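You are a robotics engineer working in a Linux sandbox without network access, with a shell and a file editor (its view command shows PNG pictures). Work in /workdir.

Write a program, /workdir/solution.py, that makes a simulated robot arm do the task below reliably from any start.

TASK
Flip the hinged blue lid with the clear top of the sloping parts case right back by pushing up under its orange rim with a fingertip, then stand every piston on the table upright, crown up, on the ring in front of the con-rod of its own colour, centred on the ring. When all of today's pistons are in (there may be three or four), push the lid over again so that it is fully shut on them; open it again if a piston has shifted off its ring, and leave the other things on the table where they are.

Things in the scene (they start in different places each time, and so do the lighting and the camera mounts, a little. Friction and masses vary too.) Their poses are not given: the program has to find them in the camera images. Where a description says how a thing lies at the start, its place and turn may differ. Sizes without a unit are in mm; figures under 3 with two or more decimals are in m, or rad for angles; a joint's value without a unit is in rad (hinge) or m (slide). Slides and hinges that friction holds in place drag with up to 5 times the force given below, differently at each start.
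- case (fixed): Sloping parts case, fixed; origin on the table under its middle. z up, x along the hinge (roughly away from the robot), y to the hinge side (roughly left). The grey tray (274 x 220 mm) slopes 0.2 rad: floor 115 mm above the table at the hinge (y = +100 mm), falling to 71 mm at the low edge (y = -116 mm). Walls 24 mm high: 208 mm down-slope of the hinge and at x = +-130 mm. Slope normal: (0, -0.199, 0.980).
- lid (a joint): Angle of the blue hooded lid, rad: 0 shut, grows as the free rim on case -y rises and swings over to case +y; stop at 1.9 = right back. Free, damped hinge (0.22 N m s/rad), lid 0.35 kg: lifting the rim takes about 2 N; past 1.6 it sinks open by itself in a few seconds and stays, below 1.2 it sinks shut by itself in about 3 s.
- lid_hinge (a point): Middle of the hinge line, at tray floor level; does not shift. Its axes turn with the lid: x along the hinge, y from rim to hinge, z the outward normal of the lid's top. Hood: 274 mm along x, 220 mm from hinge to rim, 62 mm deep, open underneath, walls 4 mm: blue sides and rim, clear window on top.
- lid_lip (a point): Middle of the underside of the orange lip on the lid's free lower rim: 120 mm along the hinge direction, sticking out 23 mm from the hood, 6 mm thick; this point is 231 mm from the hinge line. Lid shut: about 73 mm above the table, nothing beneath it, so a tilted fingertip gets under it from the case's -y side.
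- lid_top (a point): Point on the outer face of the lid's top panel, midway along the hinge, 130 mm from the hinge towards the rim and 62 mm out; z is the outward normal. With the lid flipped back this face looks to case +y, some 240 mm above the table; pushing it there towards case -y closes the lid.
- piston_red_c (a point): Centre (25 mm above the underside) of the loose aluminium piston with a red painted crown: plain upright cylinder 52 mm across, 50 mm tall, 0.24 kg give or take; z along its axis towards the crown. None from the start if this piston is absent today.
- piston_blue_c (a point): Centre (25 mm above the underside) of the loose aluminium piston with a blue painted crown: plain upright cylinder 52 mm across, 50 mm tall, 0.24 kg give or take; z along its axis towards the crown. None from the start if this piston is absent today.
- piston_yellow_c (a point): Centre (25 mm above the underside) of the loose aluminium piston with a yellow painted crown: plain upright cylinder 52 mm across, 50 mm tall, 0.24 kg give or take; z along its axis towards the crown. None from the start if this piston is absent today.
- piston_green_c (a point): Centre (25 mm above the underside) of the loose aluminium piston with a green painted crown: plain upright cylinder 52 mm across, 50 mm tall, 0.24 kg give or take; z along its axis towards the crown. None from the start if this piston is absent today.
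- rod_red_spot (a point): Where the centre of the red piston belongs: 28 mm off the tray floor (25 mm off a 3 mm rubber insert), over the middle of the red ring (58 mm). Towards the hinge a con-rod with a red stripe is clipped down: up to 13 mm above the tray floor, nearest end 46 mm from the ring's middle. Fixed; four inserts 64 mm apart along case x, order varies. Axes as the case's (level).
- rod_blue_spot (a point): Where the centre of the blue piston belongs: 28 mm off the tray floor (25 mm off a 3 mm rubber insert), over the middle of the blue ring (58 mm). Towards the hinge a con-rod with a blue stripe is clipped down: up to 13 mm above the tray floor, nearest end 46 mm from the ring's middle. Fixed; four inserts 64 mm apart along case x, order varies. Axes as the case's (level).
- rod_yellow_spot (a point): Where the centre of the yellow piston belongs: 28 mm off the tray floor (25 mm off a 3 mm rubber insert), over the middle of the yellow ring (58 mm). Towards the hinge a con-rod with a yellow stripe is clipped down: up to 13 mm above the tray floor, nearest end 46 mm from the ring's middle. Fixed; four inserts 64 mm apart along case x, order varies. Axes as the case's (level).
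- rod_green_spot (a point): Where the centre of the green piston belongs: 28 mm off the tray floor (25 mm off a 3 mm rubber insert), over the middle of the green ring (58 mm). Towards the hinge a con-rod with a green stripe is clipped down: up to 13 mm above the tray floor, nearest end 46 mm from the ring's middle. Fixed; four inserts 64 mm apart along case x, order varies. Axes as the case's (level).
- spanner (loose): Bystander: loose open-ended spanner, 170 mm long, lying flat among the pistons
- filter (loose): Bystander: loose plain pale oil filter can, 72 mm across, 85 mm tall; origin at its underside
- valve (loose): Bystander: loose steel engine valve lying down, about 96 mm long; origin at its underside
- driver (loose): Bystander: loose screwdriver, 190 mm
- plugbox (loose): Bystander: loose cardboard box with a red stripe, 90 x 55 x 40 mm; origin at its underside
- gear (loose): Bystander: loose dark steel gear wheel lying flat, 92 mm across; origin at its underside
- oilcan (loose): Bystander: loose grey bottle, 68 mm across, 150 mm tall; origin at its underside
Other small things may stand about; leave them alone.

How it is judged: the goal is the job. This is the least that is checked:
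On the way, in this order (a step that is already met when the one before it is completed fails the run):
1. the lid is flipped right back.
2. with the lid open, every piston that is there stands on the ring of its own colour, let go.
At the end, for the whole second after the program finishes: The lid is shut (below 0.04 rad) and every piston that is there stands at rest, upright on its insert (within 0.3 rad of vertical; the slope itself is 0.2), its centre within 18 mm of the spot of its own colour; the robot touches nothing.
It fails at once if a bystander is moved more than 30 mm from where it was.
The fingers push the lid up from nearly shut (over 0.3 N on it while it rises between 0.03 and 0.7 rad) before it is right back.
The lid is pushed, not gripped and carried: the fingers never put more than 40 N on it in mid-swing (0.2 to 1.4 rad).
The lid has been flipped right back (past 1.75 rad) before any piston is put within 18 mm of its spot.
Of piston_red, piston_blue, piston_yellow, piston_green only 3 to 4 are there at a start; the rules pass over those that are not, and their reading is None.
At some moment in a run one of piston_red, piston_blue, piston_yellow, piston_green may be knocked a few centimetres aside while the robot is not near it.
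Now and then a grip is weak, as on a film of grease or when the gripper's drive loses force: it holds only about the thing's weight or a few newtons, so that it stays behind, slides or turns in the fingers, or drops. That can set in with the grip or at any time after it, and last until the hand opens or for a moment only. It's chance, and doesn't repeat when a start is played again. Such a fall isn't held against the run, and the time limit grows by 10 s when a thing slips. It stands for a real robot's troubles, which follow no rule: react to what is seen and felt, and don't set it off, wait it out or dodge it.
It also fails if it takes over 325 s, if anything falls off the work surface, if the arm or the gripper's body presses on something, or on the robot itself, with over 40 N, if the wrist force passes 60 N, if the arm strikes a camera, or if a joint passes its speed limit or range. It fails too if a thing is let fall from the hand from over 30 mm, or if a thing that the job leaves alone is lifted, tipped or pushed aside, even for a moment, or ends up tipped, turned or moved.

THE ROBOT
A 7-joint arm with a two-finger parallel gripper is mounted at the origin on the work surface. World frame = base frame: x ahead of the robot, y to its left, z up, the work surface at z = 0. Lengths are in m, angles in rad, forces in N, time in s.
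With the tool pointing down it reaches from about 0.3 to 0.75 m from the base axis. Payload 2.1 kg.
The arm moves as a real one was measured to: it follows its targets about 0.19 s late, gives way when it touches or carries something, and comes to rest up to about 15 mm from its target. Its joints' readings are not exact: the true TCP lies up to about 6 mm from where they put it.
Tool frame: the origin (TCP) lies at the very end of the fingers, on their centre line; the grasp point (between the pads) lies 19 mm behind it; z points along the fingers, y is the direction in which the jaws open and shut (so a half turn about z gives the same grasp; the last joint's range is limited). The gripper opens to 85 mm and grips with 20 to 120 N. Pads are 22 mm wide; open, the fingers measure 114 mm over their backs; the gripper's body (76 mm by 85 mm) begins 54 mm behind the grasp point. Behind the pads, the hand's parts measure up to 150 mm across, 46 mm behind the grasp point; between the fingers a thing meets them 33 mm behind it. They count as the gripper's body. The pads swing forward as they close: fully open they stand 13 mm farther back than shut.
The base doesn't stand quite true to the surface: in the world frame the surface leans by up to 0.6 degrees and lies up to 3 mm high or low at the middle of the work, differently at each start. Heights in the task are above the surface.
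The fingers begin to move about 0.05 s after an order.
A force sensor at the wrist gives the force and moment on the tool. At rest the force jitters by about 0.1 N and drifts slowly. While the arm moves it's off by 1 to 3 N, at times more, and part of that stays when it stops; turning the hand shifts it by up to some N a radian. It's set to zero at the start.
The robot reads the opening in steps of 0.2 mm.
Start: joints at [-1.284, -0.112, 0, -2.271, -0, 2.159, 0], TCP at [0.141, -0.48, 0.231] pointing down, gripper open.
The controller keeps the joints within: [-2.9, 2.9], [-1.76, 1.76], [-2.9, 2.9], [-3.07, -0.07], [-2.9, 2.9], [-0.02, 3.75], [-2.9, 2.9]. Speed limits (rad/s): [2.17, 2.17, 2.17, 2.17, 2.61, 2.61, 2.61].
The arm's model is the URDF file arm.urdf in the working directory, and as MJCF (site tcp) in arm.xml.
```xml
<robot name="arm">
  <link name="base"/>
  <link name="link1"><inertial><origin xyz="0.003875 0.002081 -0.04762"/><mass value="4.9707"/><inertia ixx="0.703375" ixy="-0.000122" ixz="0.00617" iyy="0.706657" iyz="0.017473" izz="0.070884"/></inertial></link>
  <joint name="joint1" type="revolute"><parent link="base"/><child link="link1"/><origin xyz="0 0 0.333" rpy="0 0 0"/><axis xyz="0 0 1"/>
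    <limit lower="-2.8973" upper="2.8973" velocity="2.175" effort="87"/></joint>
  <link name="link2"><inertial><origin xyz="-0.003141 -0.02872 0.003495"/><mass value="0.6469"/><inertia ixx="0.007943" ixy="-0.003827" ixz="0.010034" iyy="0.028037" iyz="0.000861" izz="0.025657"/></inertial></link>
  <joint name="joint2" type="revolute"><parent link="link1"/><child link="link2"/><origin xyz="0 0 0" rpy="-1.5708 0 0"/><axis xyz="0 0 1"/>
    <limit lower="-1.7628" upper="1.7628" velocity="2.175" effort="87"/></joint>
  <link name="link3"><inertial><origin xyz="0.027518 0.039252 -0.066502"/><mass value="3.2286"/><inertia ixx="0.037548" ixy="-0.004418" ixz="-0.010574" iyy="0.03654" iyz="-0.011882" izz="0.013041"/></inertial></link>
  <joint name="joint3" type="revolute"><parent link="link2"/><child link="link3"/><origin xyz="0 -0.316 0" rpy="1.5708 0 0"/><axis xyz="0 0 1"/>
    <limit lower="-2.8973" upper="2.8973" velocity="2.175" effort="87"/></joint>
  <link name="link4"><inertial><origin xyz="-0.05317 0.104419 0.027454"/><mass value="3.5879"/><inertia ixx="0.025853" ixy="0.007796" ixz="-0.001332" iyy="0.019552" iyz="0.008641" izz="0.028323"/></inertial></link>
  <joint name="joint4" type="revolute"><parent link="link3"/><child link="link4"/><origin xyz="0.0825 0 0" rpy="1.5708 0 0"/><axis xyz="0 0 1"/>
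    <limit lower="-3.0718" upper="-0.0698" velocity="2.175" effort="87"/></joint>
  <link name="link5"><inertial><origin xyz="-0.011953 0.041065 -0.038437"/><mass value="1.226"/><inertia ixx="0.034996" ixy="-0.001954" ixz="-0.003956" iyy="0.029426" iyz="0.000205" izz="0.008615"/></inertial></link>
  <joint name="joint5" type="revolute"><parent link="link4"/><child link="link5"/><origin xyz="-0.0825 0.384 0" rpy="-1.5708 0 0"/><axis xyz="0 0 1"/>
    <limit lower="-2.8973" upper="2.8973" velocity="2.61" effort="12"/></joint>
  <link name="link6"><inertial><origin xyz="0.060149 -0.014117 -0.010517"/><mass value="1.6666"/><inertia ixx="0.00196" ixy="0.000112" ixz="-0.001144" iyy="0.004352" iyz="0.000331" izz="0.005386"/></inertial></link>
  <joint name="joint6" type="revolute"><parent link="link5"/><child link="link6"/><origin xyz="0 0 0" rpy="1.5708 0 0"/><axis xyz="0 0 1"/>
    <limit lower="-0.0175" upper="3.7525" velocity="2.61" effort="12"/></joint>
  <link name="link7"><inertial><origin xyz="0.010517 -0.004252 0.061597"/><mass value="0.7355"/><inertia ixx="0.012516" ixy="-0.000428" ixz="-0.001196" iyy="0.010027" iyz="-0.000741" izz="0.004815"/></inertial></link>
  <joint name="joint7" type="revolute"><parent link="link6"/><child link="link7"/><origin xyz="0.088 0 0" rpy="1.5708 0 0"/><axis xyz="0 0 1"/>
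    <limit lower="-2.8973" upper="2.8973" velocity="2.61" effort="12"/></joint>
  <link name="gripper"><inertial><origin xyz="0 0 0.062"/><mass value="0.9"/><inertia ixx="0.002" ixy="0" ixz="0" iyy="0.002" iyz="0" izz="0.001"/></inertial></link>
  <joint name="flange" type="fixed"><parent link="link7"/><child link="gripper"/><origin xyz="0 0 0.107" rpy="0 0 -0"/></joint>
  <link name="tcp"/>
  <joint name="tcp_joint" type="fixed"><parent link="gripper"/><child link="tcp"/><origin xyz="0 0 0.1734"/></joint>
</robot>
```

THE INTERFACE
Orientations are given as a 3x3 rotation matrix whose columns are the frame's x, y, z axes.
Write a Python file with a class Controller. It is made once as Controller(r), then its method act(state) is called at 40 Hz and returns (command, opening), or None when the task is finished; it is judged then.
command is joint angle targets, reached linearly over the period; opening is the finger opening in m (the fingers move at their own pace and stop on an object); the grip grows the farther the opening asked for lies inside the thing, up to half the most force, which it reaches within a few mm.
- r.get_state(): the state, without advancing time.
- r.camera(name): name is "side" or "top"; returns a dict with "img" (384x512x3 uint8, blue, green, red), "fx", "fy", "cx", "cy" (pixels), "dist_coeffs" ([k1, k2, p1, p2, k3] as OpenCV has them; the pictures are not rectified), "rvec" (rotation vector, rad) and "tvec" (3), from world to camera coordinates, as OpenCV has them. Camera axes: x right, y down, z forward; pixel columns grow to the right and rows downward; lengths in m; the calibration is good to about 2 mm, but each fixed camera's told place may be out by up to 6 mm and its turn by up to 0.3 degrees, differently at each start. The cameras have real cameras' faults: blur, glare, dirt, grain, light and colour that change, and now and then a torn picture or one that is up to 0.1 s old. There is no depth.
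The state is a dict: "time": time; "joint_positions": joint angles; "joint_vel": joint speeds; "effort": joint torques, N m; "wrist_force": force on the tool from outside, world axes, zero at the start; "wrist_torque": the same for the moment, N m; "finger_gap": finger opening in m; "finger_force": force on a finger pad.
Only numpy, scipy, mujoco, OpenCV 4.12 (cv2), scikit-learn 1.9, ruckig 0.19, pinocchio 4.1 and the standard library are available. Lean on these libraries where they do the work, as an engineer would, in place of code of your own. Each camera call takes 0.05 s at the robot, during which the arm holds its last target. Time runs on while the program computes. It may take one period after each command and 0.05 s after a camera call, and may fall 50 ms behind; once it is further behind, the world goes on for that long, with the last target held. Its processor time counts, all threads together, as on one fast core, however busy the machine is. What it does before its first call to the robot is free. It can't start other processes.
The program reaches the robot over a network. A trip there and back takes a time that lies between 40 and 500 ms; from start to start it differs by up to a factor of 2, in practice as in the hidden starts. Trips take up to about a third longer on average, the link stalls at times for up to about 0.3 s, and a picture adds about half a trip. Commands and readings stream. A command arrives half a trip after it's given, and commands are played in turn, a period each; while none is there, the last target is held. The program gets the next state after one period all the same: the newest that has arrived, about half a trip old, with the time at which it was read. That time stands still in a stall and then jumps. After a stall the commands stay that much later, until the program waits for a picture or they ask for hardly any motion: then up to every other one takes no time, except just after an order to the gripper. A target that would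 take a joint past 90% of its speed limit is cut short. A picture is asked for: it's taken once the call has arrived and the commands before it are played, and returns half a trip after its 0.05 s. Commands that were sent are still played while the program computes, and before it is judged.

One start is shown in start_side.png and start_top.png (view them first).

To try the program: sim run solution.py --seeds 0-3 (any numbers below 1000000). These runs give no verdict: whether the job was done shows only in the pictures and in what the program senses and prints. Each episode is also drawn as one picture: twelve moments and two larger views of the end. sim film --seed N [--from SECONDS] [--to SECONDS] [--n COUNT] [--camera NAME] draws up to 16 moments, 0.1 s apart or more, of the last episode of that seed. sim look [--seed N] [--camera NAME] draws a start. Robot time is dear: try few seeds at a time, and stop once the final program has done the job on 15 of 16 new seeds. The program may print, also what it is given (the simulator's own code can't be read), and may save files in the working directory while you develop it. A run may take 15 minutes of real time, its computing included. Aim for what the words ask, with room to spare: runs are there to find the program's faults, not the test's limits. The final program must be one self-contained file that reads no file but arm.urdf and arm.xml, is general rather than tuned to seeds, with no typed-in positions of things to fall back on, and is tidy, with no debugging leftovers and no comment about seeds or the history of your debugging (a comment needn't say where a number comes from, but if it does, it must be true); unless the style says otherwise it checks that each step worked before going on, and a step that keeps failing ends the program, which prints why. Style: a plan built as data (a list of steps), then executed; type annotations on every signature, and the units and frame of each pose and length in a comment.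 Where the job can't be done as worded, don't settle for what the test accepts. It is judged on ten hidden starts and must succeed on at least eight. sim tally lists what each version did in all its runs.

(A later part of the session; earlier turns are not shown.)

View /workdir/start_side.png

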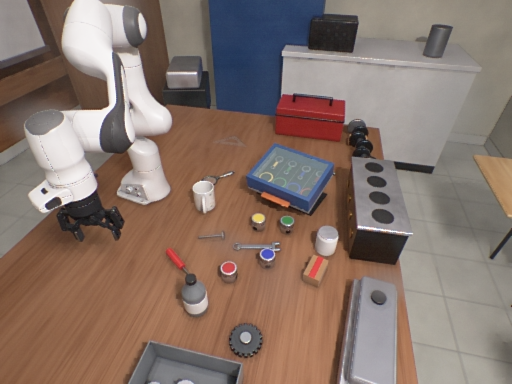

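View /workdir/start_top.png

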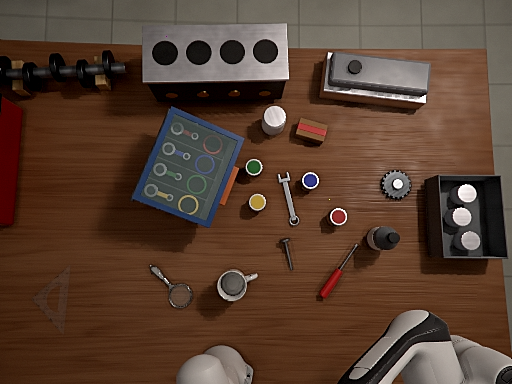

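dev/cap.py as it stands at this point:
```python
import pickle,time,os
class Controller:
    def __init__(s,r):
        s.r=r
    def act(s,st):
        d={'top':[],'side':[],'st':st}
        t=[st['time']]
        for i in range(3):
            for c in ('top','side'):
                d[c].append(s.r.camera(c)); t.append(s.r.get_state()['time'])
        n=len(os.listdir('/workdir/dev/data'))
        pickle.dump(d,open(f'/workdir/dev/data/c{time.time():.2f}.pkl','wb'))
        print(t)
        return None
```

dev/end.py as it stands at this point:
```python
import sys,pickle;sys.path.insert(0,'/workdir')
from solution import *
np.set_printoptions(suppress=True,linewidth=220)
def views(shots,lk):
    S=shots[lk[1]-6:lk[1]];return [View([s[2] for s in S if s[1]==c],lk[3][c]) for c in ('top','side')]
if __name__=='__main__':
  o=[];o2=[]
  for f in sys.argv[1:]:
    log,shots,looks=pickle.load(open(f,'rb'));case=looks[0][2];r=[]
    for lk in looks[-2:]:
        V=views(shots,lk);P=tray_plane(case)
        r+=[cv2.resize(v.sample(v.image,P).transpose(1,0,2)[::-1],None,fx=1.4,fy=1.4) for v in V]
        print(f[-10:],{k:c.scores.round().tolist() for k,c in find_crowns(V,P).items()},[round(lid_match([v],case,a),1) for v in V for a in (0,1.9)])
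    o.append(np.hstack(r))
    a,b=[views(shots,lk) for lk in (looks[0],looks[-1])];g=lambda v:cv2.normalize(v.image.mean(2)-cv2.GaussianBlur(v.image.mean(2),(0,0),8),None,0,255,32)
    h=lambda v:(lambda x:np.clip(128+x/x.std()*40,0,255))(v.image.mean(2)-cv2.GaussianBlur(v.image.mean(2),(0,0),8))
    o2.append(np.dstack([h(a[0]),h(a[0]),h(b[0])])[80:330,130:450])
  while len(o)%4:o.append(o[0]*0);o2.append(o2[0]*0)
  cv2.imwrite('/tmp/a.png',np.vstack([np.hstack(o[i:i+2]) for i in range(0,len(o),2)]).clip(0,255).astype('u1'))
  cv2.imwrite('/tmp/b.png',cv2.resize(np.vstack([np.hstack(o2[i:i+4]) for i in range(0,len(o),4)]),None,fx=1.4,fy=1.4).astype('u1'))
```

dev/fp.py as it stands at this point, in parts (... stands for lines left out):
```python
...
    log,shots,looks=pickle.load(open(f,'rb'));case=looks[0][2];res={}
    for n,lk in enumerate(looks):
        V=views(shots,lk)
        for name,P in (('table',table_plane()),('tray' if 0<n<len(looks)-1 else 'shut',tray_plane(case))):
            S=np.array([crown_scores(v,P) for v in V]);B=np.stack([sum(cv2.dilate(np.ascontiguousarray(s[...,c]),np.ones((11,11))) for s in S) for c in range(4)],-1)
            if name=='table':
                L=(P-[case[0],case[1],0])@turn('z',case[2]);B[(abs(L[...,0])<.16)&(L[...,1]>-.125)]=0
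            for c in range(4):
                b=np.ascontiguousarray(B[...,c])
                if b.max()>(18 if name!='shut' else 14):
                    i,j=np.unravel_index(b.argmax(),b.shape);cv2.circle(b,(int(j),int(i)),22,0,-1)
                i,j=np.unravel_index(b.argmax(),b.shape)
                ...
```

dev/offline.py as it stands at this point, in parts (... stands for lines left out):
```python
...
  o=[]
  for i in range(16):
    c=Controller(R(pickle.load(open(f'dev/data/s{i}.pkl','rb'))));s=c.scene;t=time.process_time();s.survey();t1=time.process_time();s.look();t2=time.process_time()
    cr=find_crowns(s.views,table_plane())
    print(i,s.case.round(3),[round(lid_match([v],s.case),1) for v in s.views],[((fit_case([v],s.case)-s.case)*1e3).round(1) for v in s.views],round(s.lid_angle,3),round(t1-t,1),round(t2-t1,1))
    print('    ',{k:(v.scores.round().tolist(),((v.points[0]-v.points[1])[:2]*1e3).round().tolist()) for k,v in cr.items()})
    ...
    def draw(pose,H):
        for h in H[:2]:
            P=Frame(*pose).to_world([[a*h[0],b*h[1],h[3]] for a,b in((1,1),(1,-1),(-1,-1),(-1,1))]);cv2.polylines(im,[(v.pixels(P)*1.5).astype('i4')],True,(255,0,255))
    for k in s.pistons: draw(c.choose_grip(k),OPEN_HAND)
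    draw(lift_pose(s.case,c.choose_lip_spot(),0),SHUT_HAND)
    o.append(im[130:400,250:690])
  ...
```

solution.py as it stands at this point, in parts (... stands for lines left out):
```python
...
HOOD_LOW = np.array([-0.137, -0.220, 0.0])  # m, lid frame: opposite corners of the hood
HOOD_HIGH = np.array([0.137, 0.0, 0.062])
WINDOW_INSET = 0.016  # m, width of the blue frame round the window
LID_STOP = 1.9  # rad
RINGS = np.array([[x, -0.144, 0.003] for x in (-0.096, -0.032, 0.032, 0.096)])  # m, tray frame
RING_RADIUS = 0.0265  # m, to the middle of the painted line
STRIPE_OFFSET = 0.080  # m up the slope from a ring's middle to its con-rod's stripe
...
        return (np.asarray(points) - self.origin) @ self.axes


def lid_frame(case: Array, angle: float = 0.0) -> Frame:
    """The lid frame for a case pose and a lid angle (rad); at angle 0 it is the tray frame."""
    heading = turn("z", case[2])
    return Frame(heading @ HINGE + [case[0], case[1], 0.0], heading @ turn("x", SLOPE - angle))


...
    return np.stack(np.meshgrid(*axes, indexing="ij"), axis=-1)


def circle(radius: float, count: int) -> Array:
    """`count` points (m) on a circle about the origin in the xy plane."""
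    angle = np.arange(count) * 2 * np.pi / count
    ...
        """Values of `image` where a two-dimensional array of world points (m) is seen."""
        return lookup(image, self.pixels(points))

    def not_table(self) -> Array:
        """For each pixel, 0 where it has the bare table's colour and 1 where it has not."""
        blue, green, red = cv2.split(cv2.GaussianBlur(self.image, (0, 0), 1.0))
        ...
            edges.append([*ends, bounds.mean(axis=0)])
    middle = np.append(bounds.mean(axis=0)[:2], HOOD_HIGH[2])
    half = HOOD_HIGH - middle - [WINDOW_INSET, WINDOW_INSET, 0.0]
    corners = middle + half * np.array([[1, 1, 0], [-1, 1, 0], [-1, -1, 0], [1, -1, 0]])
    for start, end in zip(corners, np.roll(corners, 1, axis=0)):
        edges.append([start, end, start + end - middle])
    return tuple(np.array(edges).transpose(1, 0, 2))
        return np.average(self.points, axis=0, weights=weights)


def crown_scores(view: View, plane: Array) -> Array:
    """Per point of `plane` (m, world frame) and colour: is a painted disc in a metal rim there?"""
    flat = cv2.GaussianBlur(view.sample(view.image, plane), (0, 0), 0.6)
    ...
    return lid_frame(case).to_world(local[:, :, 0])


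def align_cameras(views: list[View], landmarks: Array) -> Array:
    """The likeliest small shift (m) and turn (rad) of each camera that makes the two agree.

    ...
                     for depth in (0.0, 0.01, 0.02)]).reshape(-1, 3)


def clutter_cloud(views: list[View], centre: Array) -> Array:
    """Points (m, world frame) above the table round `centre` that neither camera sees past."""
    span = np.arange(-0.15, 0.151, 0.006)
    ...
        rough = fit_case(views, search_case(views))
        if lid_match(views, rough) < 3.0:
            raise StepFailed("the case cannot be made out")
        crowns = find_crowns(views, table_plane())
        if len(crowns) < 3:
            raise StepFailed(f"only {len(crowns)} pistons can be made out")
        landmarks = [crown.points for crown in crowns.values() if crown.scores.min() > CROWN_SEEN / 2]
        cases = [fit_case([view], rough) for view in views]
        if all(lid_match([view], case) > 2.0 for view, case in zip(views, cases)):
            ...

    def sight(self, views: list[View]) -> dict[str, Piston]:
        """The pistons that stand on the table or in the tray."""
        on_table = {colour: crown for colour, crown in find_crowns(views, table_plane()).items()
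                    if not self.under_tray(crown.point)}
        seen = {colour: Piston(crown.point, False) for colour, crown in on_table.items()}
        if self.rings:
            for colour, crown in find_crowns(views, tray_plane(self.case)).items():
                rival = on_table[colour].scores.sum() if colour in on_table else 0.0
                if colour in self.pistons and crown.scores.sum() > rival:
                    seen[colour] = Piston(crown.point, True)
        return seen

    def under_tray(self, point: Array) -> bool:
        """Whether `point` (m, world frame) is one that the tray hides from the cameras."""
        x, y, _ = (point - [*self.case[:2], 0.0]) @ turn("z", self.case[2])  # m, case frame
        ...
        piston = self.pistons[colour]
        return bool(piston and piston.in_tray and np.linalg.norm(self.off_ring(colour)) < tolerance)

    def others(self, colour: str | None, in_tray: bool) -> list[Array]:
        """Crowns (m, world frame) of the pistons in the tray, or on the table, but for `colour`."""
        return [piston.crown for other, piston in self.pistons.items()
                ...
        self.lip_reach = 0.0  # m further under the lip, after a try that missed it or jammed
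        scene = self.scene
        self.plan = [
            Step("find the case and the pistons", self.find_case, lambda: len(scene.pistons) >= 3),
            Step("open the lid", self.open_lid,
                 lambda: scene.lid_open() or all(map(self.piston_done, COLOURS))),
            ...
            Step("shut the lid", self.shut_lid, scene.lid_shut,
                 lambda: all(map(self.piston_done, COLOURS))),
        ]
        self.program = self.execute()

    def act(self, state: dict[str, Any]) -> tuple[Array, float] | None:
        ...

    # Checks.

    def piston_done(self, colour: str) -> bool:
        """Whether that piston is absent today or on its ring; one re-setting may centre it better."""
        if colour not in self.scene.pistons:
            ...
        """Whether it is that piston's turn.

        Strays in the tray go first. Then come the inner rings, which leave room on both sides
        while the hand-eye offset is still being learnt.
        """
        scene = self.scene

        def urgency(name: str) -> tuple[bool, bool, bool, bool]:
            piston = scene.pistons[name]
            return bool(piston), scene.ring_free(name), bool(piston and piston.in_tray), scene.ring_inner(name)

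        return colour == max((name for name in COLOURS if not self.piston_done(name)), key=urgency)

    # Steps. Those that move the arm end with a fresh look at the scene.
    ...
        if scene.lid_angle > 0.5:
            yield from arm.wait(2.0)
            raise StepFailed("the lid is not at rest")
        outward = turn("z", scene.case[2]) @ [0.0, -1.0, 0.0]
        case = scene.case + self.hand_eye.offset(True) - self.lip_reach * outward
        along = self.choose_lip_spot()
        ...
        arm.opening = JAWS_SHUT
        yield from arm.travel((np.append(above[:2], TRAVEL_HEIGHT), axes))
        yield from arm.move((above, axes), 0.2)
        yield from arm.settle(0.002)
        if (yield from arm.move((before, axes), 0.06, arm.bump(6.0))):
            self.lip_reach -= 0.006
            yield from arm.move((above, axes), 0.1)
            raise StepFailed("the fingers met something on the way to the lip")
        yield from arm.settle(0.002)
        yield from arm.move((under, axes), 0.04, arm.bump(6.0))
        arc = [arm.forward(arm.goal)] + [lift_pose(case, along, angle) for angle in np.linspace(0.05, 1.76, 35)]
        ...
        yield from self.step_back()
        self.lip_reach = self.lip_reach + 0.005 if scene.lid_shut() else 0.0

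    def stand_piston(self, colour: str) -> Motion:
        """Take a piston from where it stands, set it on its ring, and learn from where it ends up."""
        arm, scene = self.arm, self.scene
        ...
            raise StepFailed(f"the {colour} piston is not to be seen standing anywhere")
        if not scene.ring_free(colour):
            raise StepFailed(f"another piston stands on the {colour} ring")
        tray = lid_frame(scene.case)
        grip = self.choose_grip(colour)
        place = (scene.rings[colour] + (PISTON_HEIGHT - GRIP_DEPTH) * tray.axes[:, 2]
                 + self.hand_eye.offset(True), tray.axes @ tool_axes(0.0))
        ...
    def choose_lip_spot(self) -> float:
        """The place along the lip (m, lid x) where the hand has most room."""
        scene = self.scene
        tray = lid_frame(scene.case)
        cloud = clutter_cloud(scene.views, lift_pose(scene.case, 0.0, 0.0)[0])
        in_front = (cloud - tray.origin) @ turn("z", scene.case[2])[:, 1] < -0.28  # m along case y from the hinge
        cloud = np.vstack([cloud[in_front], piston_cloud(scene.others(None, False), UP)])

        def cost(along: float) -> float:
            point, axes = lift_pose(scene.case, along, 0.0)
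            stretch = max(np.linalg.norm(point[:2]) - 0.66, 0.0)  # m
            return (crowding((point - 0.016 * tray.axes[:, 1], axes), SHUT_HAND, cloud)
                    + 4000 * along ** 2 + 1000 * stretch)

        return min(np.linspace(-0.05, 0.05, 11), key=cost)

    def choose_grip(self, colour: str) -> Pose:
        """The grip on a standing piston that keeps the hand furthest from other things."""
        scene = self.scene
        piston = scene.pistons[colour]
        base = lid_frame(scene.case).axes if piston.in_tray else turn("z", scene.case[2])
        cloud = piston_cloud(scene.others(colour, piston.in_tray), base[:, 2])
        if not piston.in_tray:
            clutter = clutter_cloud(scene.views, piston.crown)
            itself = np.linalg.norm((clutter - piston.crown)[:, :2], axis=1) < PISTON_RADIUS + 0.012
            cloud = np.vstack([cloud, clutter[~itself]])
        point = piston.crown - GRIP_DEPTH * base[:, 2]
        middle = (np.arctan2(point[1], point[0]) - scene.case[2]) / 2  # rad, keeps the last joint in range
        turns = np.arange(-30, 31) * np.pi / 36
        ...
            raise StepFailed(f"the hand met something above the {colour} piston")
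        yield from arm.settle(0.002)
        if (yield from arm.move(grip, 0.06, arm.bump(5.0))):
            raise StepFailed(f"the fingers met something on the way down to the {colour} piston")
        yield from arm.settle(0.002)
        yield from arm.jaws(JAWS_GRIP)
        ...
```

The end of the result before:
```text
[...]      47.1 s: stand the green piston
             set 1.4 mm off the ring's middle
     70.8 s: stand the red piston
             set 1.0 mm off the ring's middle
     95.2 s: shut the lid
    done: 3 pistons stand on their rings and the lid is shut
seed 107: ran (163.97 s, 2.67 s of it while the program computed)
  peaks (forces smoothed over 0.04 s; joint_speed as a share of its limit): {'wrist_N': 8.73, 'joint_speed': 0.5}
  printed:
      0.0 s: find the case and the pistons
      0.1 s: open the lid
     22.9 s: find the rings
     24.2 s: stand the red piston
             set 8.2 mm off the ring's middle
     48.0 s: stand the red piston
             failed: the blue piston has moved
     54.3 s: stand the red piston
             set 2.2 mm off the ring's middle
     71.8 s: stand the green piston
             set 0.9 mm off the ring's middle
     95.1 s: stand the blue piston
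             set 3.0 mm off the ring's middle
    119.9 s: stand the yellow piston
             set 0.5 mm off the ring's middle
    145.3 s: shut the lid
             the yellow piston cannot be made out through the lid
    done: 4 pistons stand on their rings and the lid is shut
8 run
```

```bash
cd /workdir; mkdir -p dev/tmp; sim run dev/cap.py --seeds 101 | tail -1; mv dev/data/c1*.pkl dev/data/s16.pkl; python - <<'E'
import sys,pickle,glob;sys.path.insert(0,'dev')
from solution import *
d=pickle.load(open('dev/data/s16.pkl','rb'));V=[View(d[c],np.zeros(6)) for c in('top','side')];P=table_plane()
import solution;solution.CROWN_SEEN=1
print(find_crowns(V,P))
o=np.hstack([cv2.resize(v.sample(v.image,P)[::-1,::-1],None,fx=2,fy=2) for v in V]).astype('u1')
E=[cv2.imread(glob.glob(f'pics/film_*_{s}.png')[-1])[675:,:600] for s in (101,105,106)]
E=cv2.resize(np.hstack(E),(o.shape[1],410));cv2.imwrite('/tmp/a.png',np.vstack([o,E]))
E
```

View /tmp/a.png

```text
1 run
{'red': Crown(points=array([[ 0.70528382, -0.34622367,  0.05      ],
       [ 0.70723985, -0.35566831,  0.05      ]]), scores=array([5.800117, 5.631527], dtype=float32)), 'blue': Crown(points=array([[ 0.57531476, -0.31423356,  0.05      ],
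       [ 0.57406816, -0.31931498,  0.05      ]]), scores=array([110.297646,  64.71506 ], dtype=float32)), 'yellow': Crown(points=array([[ 0.51655846, -0.49750565,  0.05      ],
       [ 0.508     , -0.506     ,  0.05      ]]), scores=array([1.0547434, 0.       ], dtype=float32)), 'green': Crown(points=array([[ 0.42190238, -0.1398152 ,  0.05      ],
       [ 0.42228465, -0.14868734,  0.05      ]]), scores=array([73.42215 , 37.437744], dtype=float32))}
```

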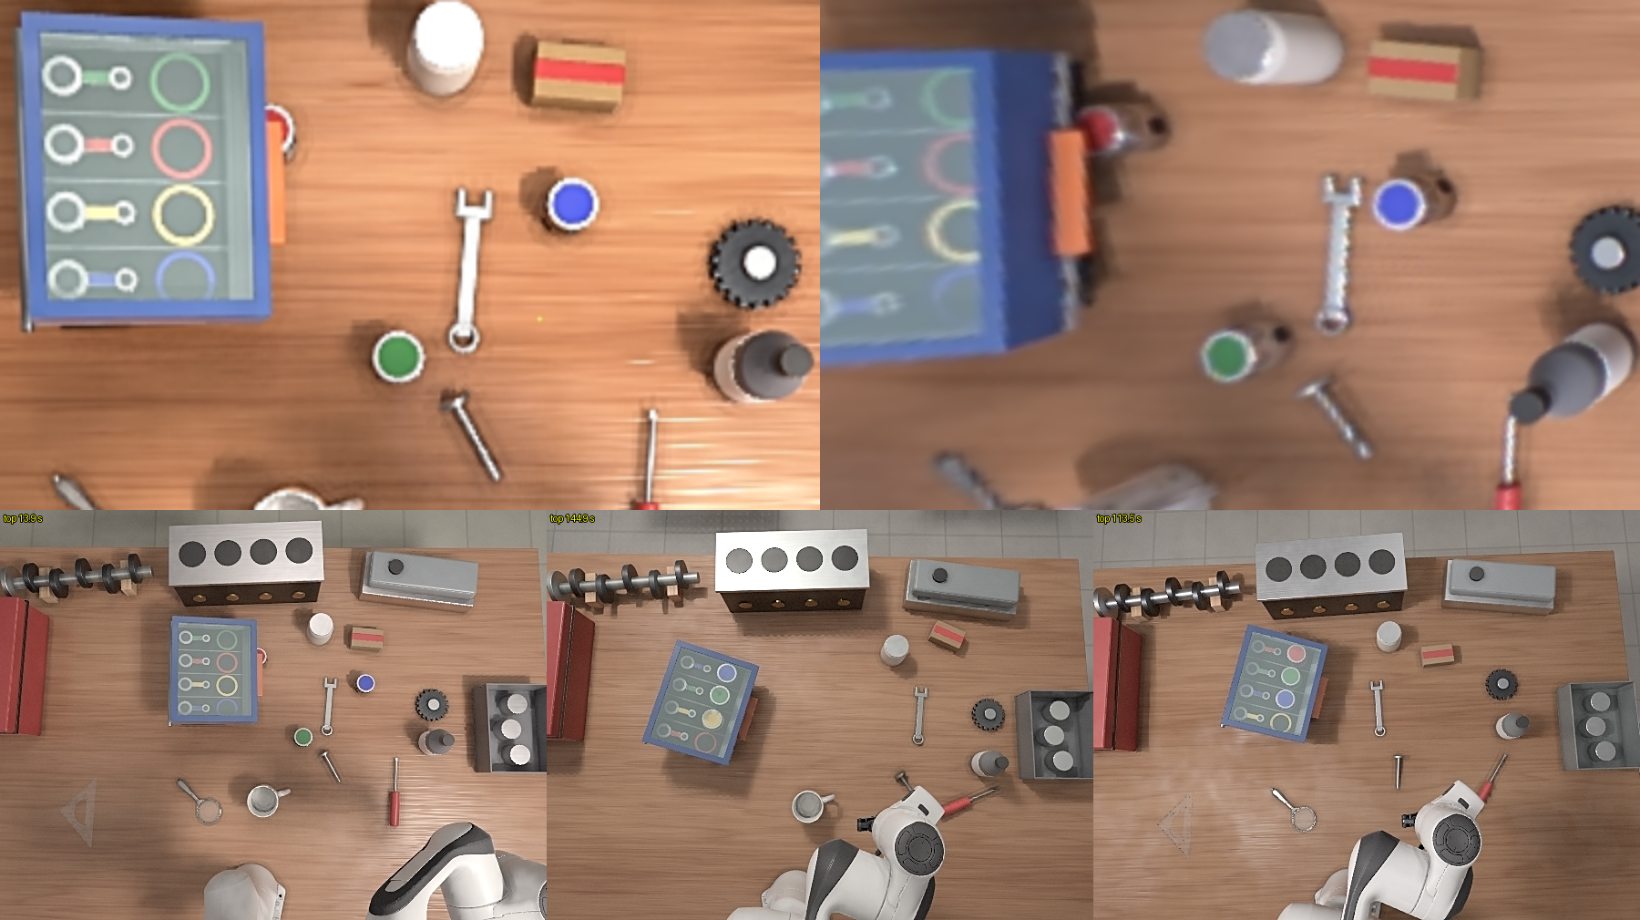

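```bash
cd /workdir; python - <<'E'
import sys,pickle,glob;sys.path.insert(0,'dev')
from solution import *
from end import views
o=[]
for f in sorted(glob.glob('dev/old/*_2*.pkl')+glob.glob('dev/old/*_1[5-8]???.pkl')):
    log,shots,looks=pickle.load(open(f,'rb'))
    if len(looks)<5 or len(o)==8:continue
    case=looks[1][2];V=views(shots,looks[1]);g=grid(np.arange(-.2,.2,.001),np.arange(0,-.2,-.001),[0.])[:,:,0].transpose(1,0,2)
    im=V[1].sample(V[1].image,g@turn('z',case[2]).T+[*case[:2],0]);im=(255*(im/255)**.6).astype('u1').copy()
    for y in (80,100,120):cv2.line(im,(0,y),(30,y),(0,255,0))
    o.append(im)
cv2.imwrite('/tmp/a.png',np.vstack([np.hstack(o[:4]),np.hstack(o[4:8])]))
E
```

View /tmp/a.png

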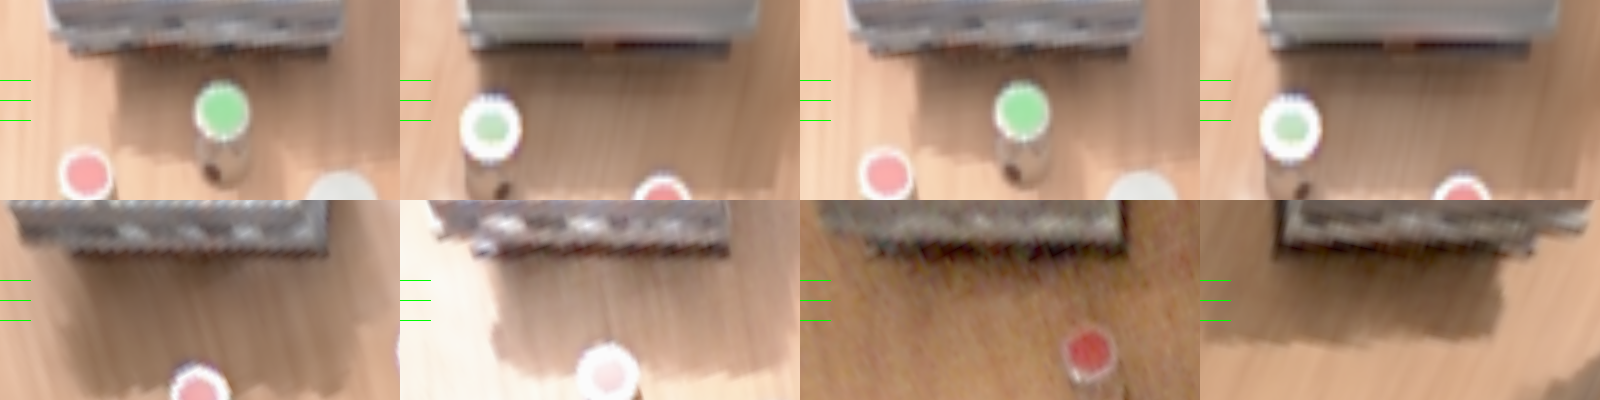

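```bash
cd /workdir; python - <<'E'
s=open('solution.py').read()
def rep(a,b):
    global s
    assert s.count(a)==1,a
    s=s.replace(a,b)
def between(a,b,new):
    global s
    i=s.index(a);j=s.index(b,i);s=s[:i]+new+s[j:]
rep("LID_STOP = 1.9  # rad\n","""LIP_LOW = np.array([-0.060, -0.243, 0.004])  # m, lid frame: opposite corners of the lip
LIP_HIGH = np.array([0.060, -0.220, 0.010])
TRAY_LOW = np.array([-0.137, -0.220, -0.006])  # m, tray frame: opposite corners of the tray and its walls
TRAY_HIGH = np.array([0.137, 0.0, 0.024])
TRAY_EDGE = -0.116  # m, case y of the tray's low edge, which overhangs the table
LID_STOP = 1.9  # rad
""")
rep("def circle(",'''def corners(low: Array, high: Array) -> Array:
    """The eight corners (m) of the box between two opposite ones."""
    return grid(*zip(low, high)).reshape(-1, 3)


def circle(''')
rep("    corners = middle + half","    window = middle + half")
rep("zip(corners, np.roll(corners, 1, axis=0))","zip(window, np.roll(window, 1, axis=0))")
rep("def lid_frame(",'''def case_frame(case: Array) -> Frame:
    """The case frame for a case pose."""
    return Frame(np.array([case[0], case[1], 0.0]), turn("z", case[2]))


def lid_frame(''')
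between("    heading = turn(\"z\", case[2])\n    return Frame(heading","\n\ndef grid(",'''    base = case_frame(case)
    return Frame(base.to_world(HINGE), base.axes @ turn("x", SLOPE - angle))
''')
rep("    def not_table(self)",'''    def unhidden(self, solids: list[Array]) -> Array:
        """For each pixel, 0 where it shows one of the convex solids (corners in m, world frame), else 1."""
        mask = np.ones(self.image.shape[:2], dtype=np.float32)
        for solid in solids:
            cv2.fillConvexPoly(mask, cv2.convexHull(np.round(self.pixels(solid)).astype(np.int32)), 0.0)
        return mask

    def not_table(self)''')
between("def crown_scores(","    slack = 5",'''def crown_scores(view: View, plane: Array, solids: list[Array]) -> Array:
    """Per point of `plane` (m, world frame) and colour: is a painted disc in a metal rim there?

    A crown that `solids` partly hide is judged by the part that shows.
    """
    flat = cv2.GaussianBlur(view.sample(view.image, plane), (0, 0), 0.6)
    shows = view.sample(view.unhidden(solids), plane)
    paint, metal = flat @ HUES.T, flat.min(axis=2)
    smooth_paint = cv2.GaussianBlur(paint, (0, 0), 1.3)
    middle_paint = np.where(shows[..., None] > 0.9, smooth_paint, np.float32(np.inf))

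    def at(image: Array, offset: Array) -> Array:
        shift = np.array([[1, 0, offset[0] / CELL], [0, 1, offset[1] / CELL]])
        return cv2.warpAffine(image, shift, metal.shape[::-1], borderMode=cv2.BORDER_REPLICATE)

    def all_round(values: Iterator[Array]) -> Array:
        """Mean less standard deviation of one value for each way in which the crown shows."""
        total, squares = 0.0, 0.0
        for value, weight in zip(values, counted / np.maximum(count, 1)):
            total, squares = total + weight * value, squares + weight * value * value
        return np.maximum(total - np.sqrt(np.maximum(squares - total * total, 0)), 0)

    ways = circle(1.0, 12)
    disc, rim, beyond = 0.014, 0.0233, 0.030  # m from the crown's middle
    counted = np.float32([at(shows, disc * way) * at(shows, rim * way) > 0.9 for way in ways])[..., None]
    count = counted.sum(axis=0)
    painted = all_round(np.minimum(at(smooth_paint, disc * way), middle_paint)
                        - np.maximum(at(paint, rim * way), 0) for way in ways)
    rimmed = all_round((at(metal, rim * way) - np.maximum(at(metal, disc * way), at(metal, beyond * way)))
                       [..., None] for way in ways)
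    own_colour = painted == painted.max(axis=2, keepdims=True)
    return np.sqrt(painted * (rimmed + 3)) * own_colour * np.clip((count - 3) / 3, 0, 1)


def find_crowns(views: list[View], plane: Array, solids: list[Array]) -> dict[str, Crown]:
    """The best crown of each colour on `plane`, a grid of world points (m) CELL apart.

    `solids` are convex things (corners in m, world frame) that stand between it and the cameras.
    """
    scores = np.array([crown_scores(view, plane, solids) for view in views])
''')
rep("def align_cameras(",'''def case_solids(case: Array, lid_open: bool) -> list[Array]:
    """Corners (m, world frame) of the parts of the case, and of what it holds, that hide the table."""
    if lid_open:
        contents = corners(HOOD_LOW + [0.0, 0.012, 0.0], HOOD_HIGH)
        parts = [np.vstack([corners(TRAY_LOW, TRAY_HIGH), contents])]
    else:
        parts = [corners(TRAY_LOW, HOOD_HIGH), corners(LIP_LOW, LIP_HIGH)]
    return [lid_frame(case).to_world(part) for part in parts]


def align_cameras(''')
rep("def clutter_cloud(",'''def tray_cloud(case: Array) -> Array:
    """Points (m, world frame) that fill the low part of the tray."""
    low, high = TRAY_LOW, [TRAY_HIGH[0], TRAY_LOW[1] + 0.03, TRAY_HIGH[2]]
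    return lid_frame(case).to_world(grid(*map(np.linspace, low, high, (47, 6, 6))).reshape(-1, 3))


def clutter_cloud(''')
between("        crowns = find_crowns(views, table_plane())\n","        landmarks = [",'''        crowns = find_crowns(views, table_plane(), case_solids(rough, False))
''')
between("        on_table = {colour: crown for","        seen = {colour: Piston(crown.point, False)",'''        on_table = find_crowns(views, table_plane(), case_solids(self.case, self.lid_open()))
''')
rep("find_crowns(views, tray_plane(self.case))","find_crowns(views, tray_plane(self.case), [])")
between("    def under_tray(","    def look(","")
rep("    def others(self",'''    def tucked(self, colour: str) -> bool:
        """Whether that piston stands on the table too near the tray's overhang to be gripped from above."""
        piston = self.pistons[colour]
        if piston is None or piston.in_tray:
            return False
        x, y, _ = case_frame(self.case).to_local(piston.crown)
        return bool(np.hypot(max(abs(x) - TRAY_HIGH[0], 0.0), max(TRAY_EDGE - y, 0.0)) < TUCKED)

    def others(self''')
rep("HURRY =","TUCKED = 0.036  # m from the tray: a piston on the table that is nearer must be drawn out first\nHURRY =")
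between("            Step(\"find the case and","        self.program =",'''            Step("find the case", self.find_case, lambda: scene.case is not None),
            Step("open the lid", self.open_lid, lambda: scene.lid_open() or self.all_in()),
            Step("find the rings", self.find_rings, lambda: bool(scene.rings)),
            *(step for colour in COLOURS for step in (
                Step(f"draw the {colour} piston out from under the tray", partial(self.draw_out, colour),
                     partial(self.piston_free, colour), partial(self.piston_ready, colour)),
                Step(f"stand the {colour} piston", partial(self.stand_piston, colour),
                     partial(self.piston_done, colour), partial(self.piston_ready, colour)))),
            Step("find a third piston", self.step_back, lambda: len(scene.pistons) >= 3),
            Step("shut the lid", self.shut_lid, scene.lid_shut, self.all_in),
        ]
''')
rep("    def piston_done(self",'''    def all_in(self) -> bool:
        return len(self.scene.pistons) >= 3 and all(map(self.piston_done, COLOURS))

    def piston_free(self, colour: str) -> bool:
        """Whether that piston is absent today or clear of the tray's overhang."""
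        return colour not in self.scene.pistons or not self.scene.tucked(colour)

    def piston_done(self''')
rep("""        while the hand-eye offset is still being learnt.
""","""        while the hand-eye offset is still being learnt. One that is tucked under the tray waits
        until the others have made room for the tilted hand.
""")
between("        def urgency(name","        return colour == max(",'''        def urgency(name: str) -> tuple[bool, ...]:
            piston = scene.pistons[name]
            return (bool(piston), scene.ring_free(name), bool(piston and piston.in_tray),
                    not scene.tucked(name), scene.ring_inner(name))

''')
rep("    def stand_piston(self",'''    def draw_out(self, colour: str) -> Motion:
        """Grip a piston from the front with a tilted hand and move it clear of the tray's overhang."""
        arm = self.arm
        grip, clear = self.choose_tilted_grip(colour)
        before = drawn_back(grip, 0.07)
        arm.opening = JAWS_OPEN
        yield from arm.travel((np.append(before[0][:2], TRAVEL_HEIGHT), grip[1]))
        yield from arm.settle(0.005)
        if (yield from arm.move(before, 0.1, arm.bump(6.0))):
            raise StepFailed(f"the hand met something in front of the {colour} piston")
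        yield from self.close_on(colour, grip)
        yield from self.carry((grip[0] + 0.004 * UP, grip[1]), 0.02)
        yield from self.carry((clear[0] + 0.004 * UP, grip[1]), 0.04, stop=arm.bump(12.0))
        yield from self.carry((arm.forward(arm.goal)[0] - 0.007 * UP, grip[1]), 0.02)
        yield from self.let_go()
        yield from arm.shift(0.04 * UP - 0.03 * grip[1][:, 2], 0.06)
        yield from arm.shift((TRAVEL_HEIGHT - arm.pose[0][2]) * UP, 0.15)
        yield from self.step_back()

    def stand_piston(self''')
rep("""        yield from arm.settle(0.002)
        if (yield from arm.move(grip, 0.06,""",'''        yield from self.close_on(colour, grip)

    def close_on(self, colour: str, grip: Pose) -> Motion:
        """From just short of `grip`, move the open fingers round a piston and close them."""
        arm = self.arm
        yield from arm.settle(0.002)
        if (yield from arm.move(grip, 0.06,''')
rep("on the way down to the {colour}","on the way to the {colour}")
between("        cloud = piston_cloud(scene.others(colour, piston.in_tray)","        point = piston.crown - GRIP","        cloud = self.obstacles(colour)\n")
rep("    def choose_grip(self",'''    def obstacles(self, colour: str) -> Array:
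        """Points (m, world frame) of the things round a piston."""
        scene = self.scene
        piston = scene.pistons[colour]
        if piston.in_tray:
            return piston_cloud(scene.others(colour, True), lid_frame(scene.case).axes[:, 2])
        clutter = clutter_cloud(scene.views, piston.crown)
        itself = np.linalg.norm((clutter - piston.crown)[:, :2], axis=1) < PISTON_RADIUS + 0.012
        return np.vstack([piston_cloud(scene.others(colour, False), UP), clutter[~itself], tray_cloud(scene.case)])

    def choose_tilted_grip(self, colour: str) -> tuple[Pose, Pose]:
        """The roomiest grip from the front on a tucked piston, and that pose moved clear of the tray."""
        scene = self.scene
        crown, base = scene.pistons[colour].crown, case_frame(scene.case)
        depth = base.to_local(crown)[1] - (TRAY_EDGE - TUCKED - 0.012)  # m to draw it back
        cloud = self.obstacles(colour)

        def poses(skew: float, pitch: float) -> tuple[Pose, Pose]:
            axes = tool_axes(scene.case[2] + np.pi / 2 + skew, pitch) @ turn("z", np.pi)
            ahead = base.axes @ [-np.sin(skew), np.cos(skew), 0.0]
            point = crown - 0.02 * UP + 0.008 * axes[:, 2]
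            return (point, axes), (point - depth / np.cos(skew) * ahead, axes)

        choices = grid(np.linspace(-0.5, 0.5, 9), np.linspace(0.6, 1.3, 8)).reshape(-1, 2)  # rad
        best = min(choices, key=lambda choice: 10 * abs(choice[0] + 0.5 * scene.case[2])
                   + sum(crowding(pose, OPEN_HAND, cloud) for pose in poses(*choice)))
        offset = self.hand_eye.offset(False)
        return tuple((point + offset, axes) for point, axes in poses(*best))

    def choose_grip(self''')
rep("""        in_front = (cloud - tray.origin) @ turn("z", scene.case[2])[:, 1] < -0.28  # m along case y from the hinge
""","""        in_front = base.to_local(cloud)[:, 1] < TRAY_EDGE - 0.06  # leaves out the lid itself
""")
rep("""        tray = lid_frame(scene.case)
        cloud = clutter_cloud(scene.views, lift""","""        base = case_frame(scene.case)
        cloud = clutter_cloud(scene.views, lift""")
rep("point - 0.016 * tray.axes[:, 1]","point - 0.016 * base.axes[:, 1]")
rep("""turn("z", scene.case[2]) @ [0.0, -1.0, 0.0]""","-case_frame(scene.case).axes[:, 1]")
open('solution.py','w').write(s)
E
sed -i 's/find_crowns(s.views,table_plane())/find_crowns(s.views,table_plane(),case_solids(s.case,False))/; s/range(16)/[16]+list(range(1,16))/' dev/offline.py
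sed -i 's/    for k in s.pistons: draw(c.choose_grip(k),OPEN_HAND)/    for k in s.pistons:\n        draw(c.choose_grip(k),OPEN_HAND)\n        if s.tucked(k):g=c.choose_tilted_grip(k);print("TUCKED",k,case_frame(s.case).to_local(s.pistons[k].crown),g[0][1][:,2])/' dev/offline.py; python dev/offline.py | cut -c1-210
python - <<'E'
s=open('dev/fp.py').read()
s=s.replace("crown_scores(v,P)","crown_scores(v,P,case_solids(case,0<n<len(looks)-1) if name=='table' else [])").replace("if name=='table':\n                L=","if 0:\n                L=")
s=s.replace("                if b.max()>(18 if name!='shut' else 14):","                if b.max()>25:").replace("for name,P in (('table',table_plane()),","for name,P in (('table',table_plane()),)or(")
open('dev/fp.py','w').write(s)
E
python dev/fp.py $(ls dev/old/*.pkl | tail -10)
```

View /tmp/a.png

```text
16 [0.585 0.114 0.03 ] [6.5, 5.0] [array([-0.1,  0.1, -1.8]), array([ 0.1, -0.6,  6.6])] 0.0 1.3 0.6
     {'red': ([5.0, 21.0], [1.0, -3.0]), 'blue': ([113.0, 64.0], [0.0, -1.0]), 'green': ([71.0, 36.0], [-0.0, 1.0])}
TUCKED red [ 0.05875415 -0.12733816  0.05      ] [ 0.07816571  0.82162583 -0.56464247]
1 [0.59  0.122 0.048] [6.7, 5.8] [array([-0.2,  0.1, -1.7]), array([ 0.1,  0. , -0.5])] 0.0 1.2 0.5
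     {'red': ([107.0, 44.0], [1.0, -1.0]), 'blue': ([111.0, 60.0], [-1.0, 2.0]), 'yellow': ([90.0, 55.0], [1.0, -1.0]), 'green': ([50.0, 15.0], [-0.0, -0.0])}
2 [ 0.59   0.149 -0.163] [7.5, 2.8] [array([0.5, 0. , 4. ]), array([ -1.6,  -1. , -11.7])] 0.0 1.2 0.5
     {'red': ([100.0, 13.0], [-1.0, 2.0]), 'blue': ([99.0, 0.0], [11.0, 9.0]), 'green': ([84.0, 21.0], [-2.0, 1.0])}
3 [ 0.601  0.227 -0.235] [7.0, 4.1] [array([ 0.2, -0.2,  0.5]), array([-0.5,  0.4, -3.6])] 0.0 1.2 0.5
     {'red': ([93.0, 17.0], [-1.0, 2.0]), 'blue': ([95.0, 48.0], [-1.0, 0.0]), 'yellow': ([79.0, 29.0], [-0.0, 1.0]), 'green': ([83.0, 17.0], [0.0, -1.0])}
4 [ 0.56   0.13  -0.265] [6.6, 3.8] [array([0.2, 0.1, 1.8]), array([-0.5, -0.1, -5.6])] 0.0 1.2 0.6
     {'red': ([95.0, 65.0], [0.0, 0.0]), 'yellow': ([55.0, 30.0], [-0.0, -1.0]), 'green': ([62.0, 51.0], [-1.0, 0.0])}
5 [0.557 0.249 0.449] [6.4, 4.3] [array([-0.1, -0.1, -0. ]), array([-0.2,  0.1, -1.9])] 0.0 1.1 0.5
     {'red': ([102.0, 59.0], [0.0, -1.0]), 'blue': ([113.0, 50.0], [-1.0, 1.0]), 'yellow': ([84.0, 34.0], [-0.0, -0.0]), 'green': ([71.0, 27.0], [0.0, -1.0])}
6 [ 0.572  0.151 -0.207] [6.6, 4.7] [array([-0. , -0.1,  1.6]), array([-0.2, -0.6, -4.8])] 0.0 1.2 0.5
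     {'red': ([114.0, 71.0], [0.0, -1.0]), 'blue': ([96.0, 48.0], [-0.0, -0.0]), 'yellow': ([64.0, 11.0], [-0.0, -1.0]), 'green': ([68.0, 46.0], [0.0, 0.0])}
7 [0.583 0.221 0.282] [5.8, 5.5] [array([ 0.2,  0.1, -0.6]), array([0.1, 0.5, 1.1])] 0.005 1.2 0.5
     {'red': ([117.0, 36.0], [-1.0, 1.0]), 'blue': ([105.0, 80.0], [-0.0, 0.0]), 'yellow': ([73.0, 33.0], [0.0, 0.0]), 'green': ([81.0, 37.0], [0.0, 0.0])}
8 [ 0.569  0.235 -0.084] [6.1, 3.3] [array([0., 0., 0.]), array([-0.8, -0.3,  0.8])] 0.0 1.1 0.5
     {'red': ([53.0, 35.0], [-0.0, -1.0]), 'blue': ([64.0, 49.0], [-1.0, 1.0]), 'yellow': ([28.0, 39.0], [-0.0, -0.0]), 'green': ([54.0, 9.0], [-1.0, -0.0])}
9 [ 0.591  0.146 -0.265] [4.8, 4.4] [array([0.3, 0.2, 2.5]), array([-0.6, -0.1, -2.4])] 0.0 1.1 0.5
     {'red': ([69.0, 81.0], [-0.0, -0.0]), 'blue': ([67.0, 55.0], [-0.0, -1.0]), 'yellow': ([57.0, 22.0], [-0.0, 2.0]), 'green': ([55.0, 57.0], [-0.0, -0.0])}
10 [0.564 0.267 0.393] [7.6, 4.2] [array([ 0.3, -0.1,  1.3]), array([-0.5, -0.1, -6.9])] 0.0 1.2 0.6
     {'red': ([113.0, 55.0], [-1.0, -1.0]), 'blue': ([104.0, 61.0], [0.0, -1.0]), 'yellow': ([76.0, 52.0], [-1.0, 1.0]), 'green': ([78.0, 22.0], [0.0, 2.0])}
11 [ 0.52   0.113 -0.198] [4.4, 4.7] [array([ 0.1,  0. , -0.4]), array([-0.5, -0.1,  0.6])] 0.005 1.2 0.5
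     {'red': ([63.0, 47.0], [-0.0, 0.0]), 'yellow': ([11.0, 23.0], [-1.0, -0.0]), 'green': ([39.0, 41.0], [-0.0, -0.0])}
12 [ 0.496  0.286 -0.195] [7.8, 4.4] [array([0., 0., 0.]), array([-0.3, -0. ,  4. ])] 0.0 1.2 0.5
     {'red': ([92.0, 45.0], [0.0, -0.0]), 'blue': ([24.0, 75.0], [-0.0, 1.0]), 'yellow': ([66.0, 10.0], [0.0, -2.0])}
13 [ 0.578  0.193 -0.149] [6.8, 2.9] [array([0.3, 0.1, 0.7]), array([ -0.1,  -0.2, -19.5])] 0.0 1.2 0.5
     {'red': ([107.0, 62.0], [-0.0, -1.0]), 'blue': ([73.0, 29.0], [-1.0, -0.0]), 'yellow': ([80.0, 57.0], [-0.0, -1.0]), 'green': ([70.0, 14.0], [-1.0, 1.0])}
14 [ 0.604  0.221 -0.235] [7.0, 5.4] [array([ 0. , -0.1,  0.4]), array([-0.3,  0.3,  2.9])] 0.0 1.1 0.5
     {'red': ([104.0, 38.0], [-0.0, -0.0]), 'blue': ([89.0, 76.0], [0.0, -1.0]), 'yellow': ([65.0, 23.0], [0.0, 0.0]), 'green': ([77.0, 35.0], [-0.0, 1.0])}
15 [ 0.587  0.246 -0.316] [6.8, 4.3] [array([-0. , -0. ,  0.4]), array([ 0.1, -0.2, -2.2])] 0.0 1.2 0.6
     {'red': ([46.0, 52.0], [-1.0, 1.0]), 'blue': ([115.0, 39.0], [1.0, -0.0]), 'green': ([80.0, 9.0], [-0.0, 1.0])}
_25980.pkl {'table': (9.9, 'red', 9, [0.72, -0.26])}
_25981.pkl {'table': (10.3, 'red', 6, [0.71, -0.37])}
3_2921.pkl {'table': (9.9, 'red', 2, [0.69, -0.39])}
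3_2920.pkl {'table': (7.7, 'red', 6, [0.66, -0.32])}
1_2924.pkl {'table': (11.8, 'red', 6, [0.71, -0.37])}
6_2923.pkl {'table': (14.0, 'red', 3, [0.3, -0.37])}
_15459.pkl {'table': (11.3, 'red', 2, [0.69, -0.32])}
_16571.pkl {'table': (11.2, 'green', 0, [0.58, -0.33])}
_18137.pkl {'table': (8.9, 'red', 6, [0.72, -0.3])}
_17958.pkl {'table': (10.6, 'red', 2, [0.68, -0.3])}
```

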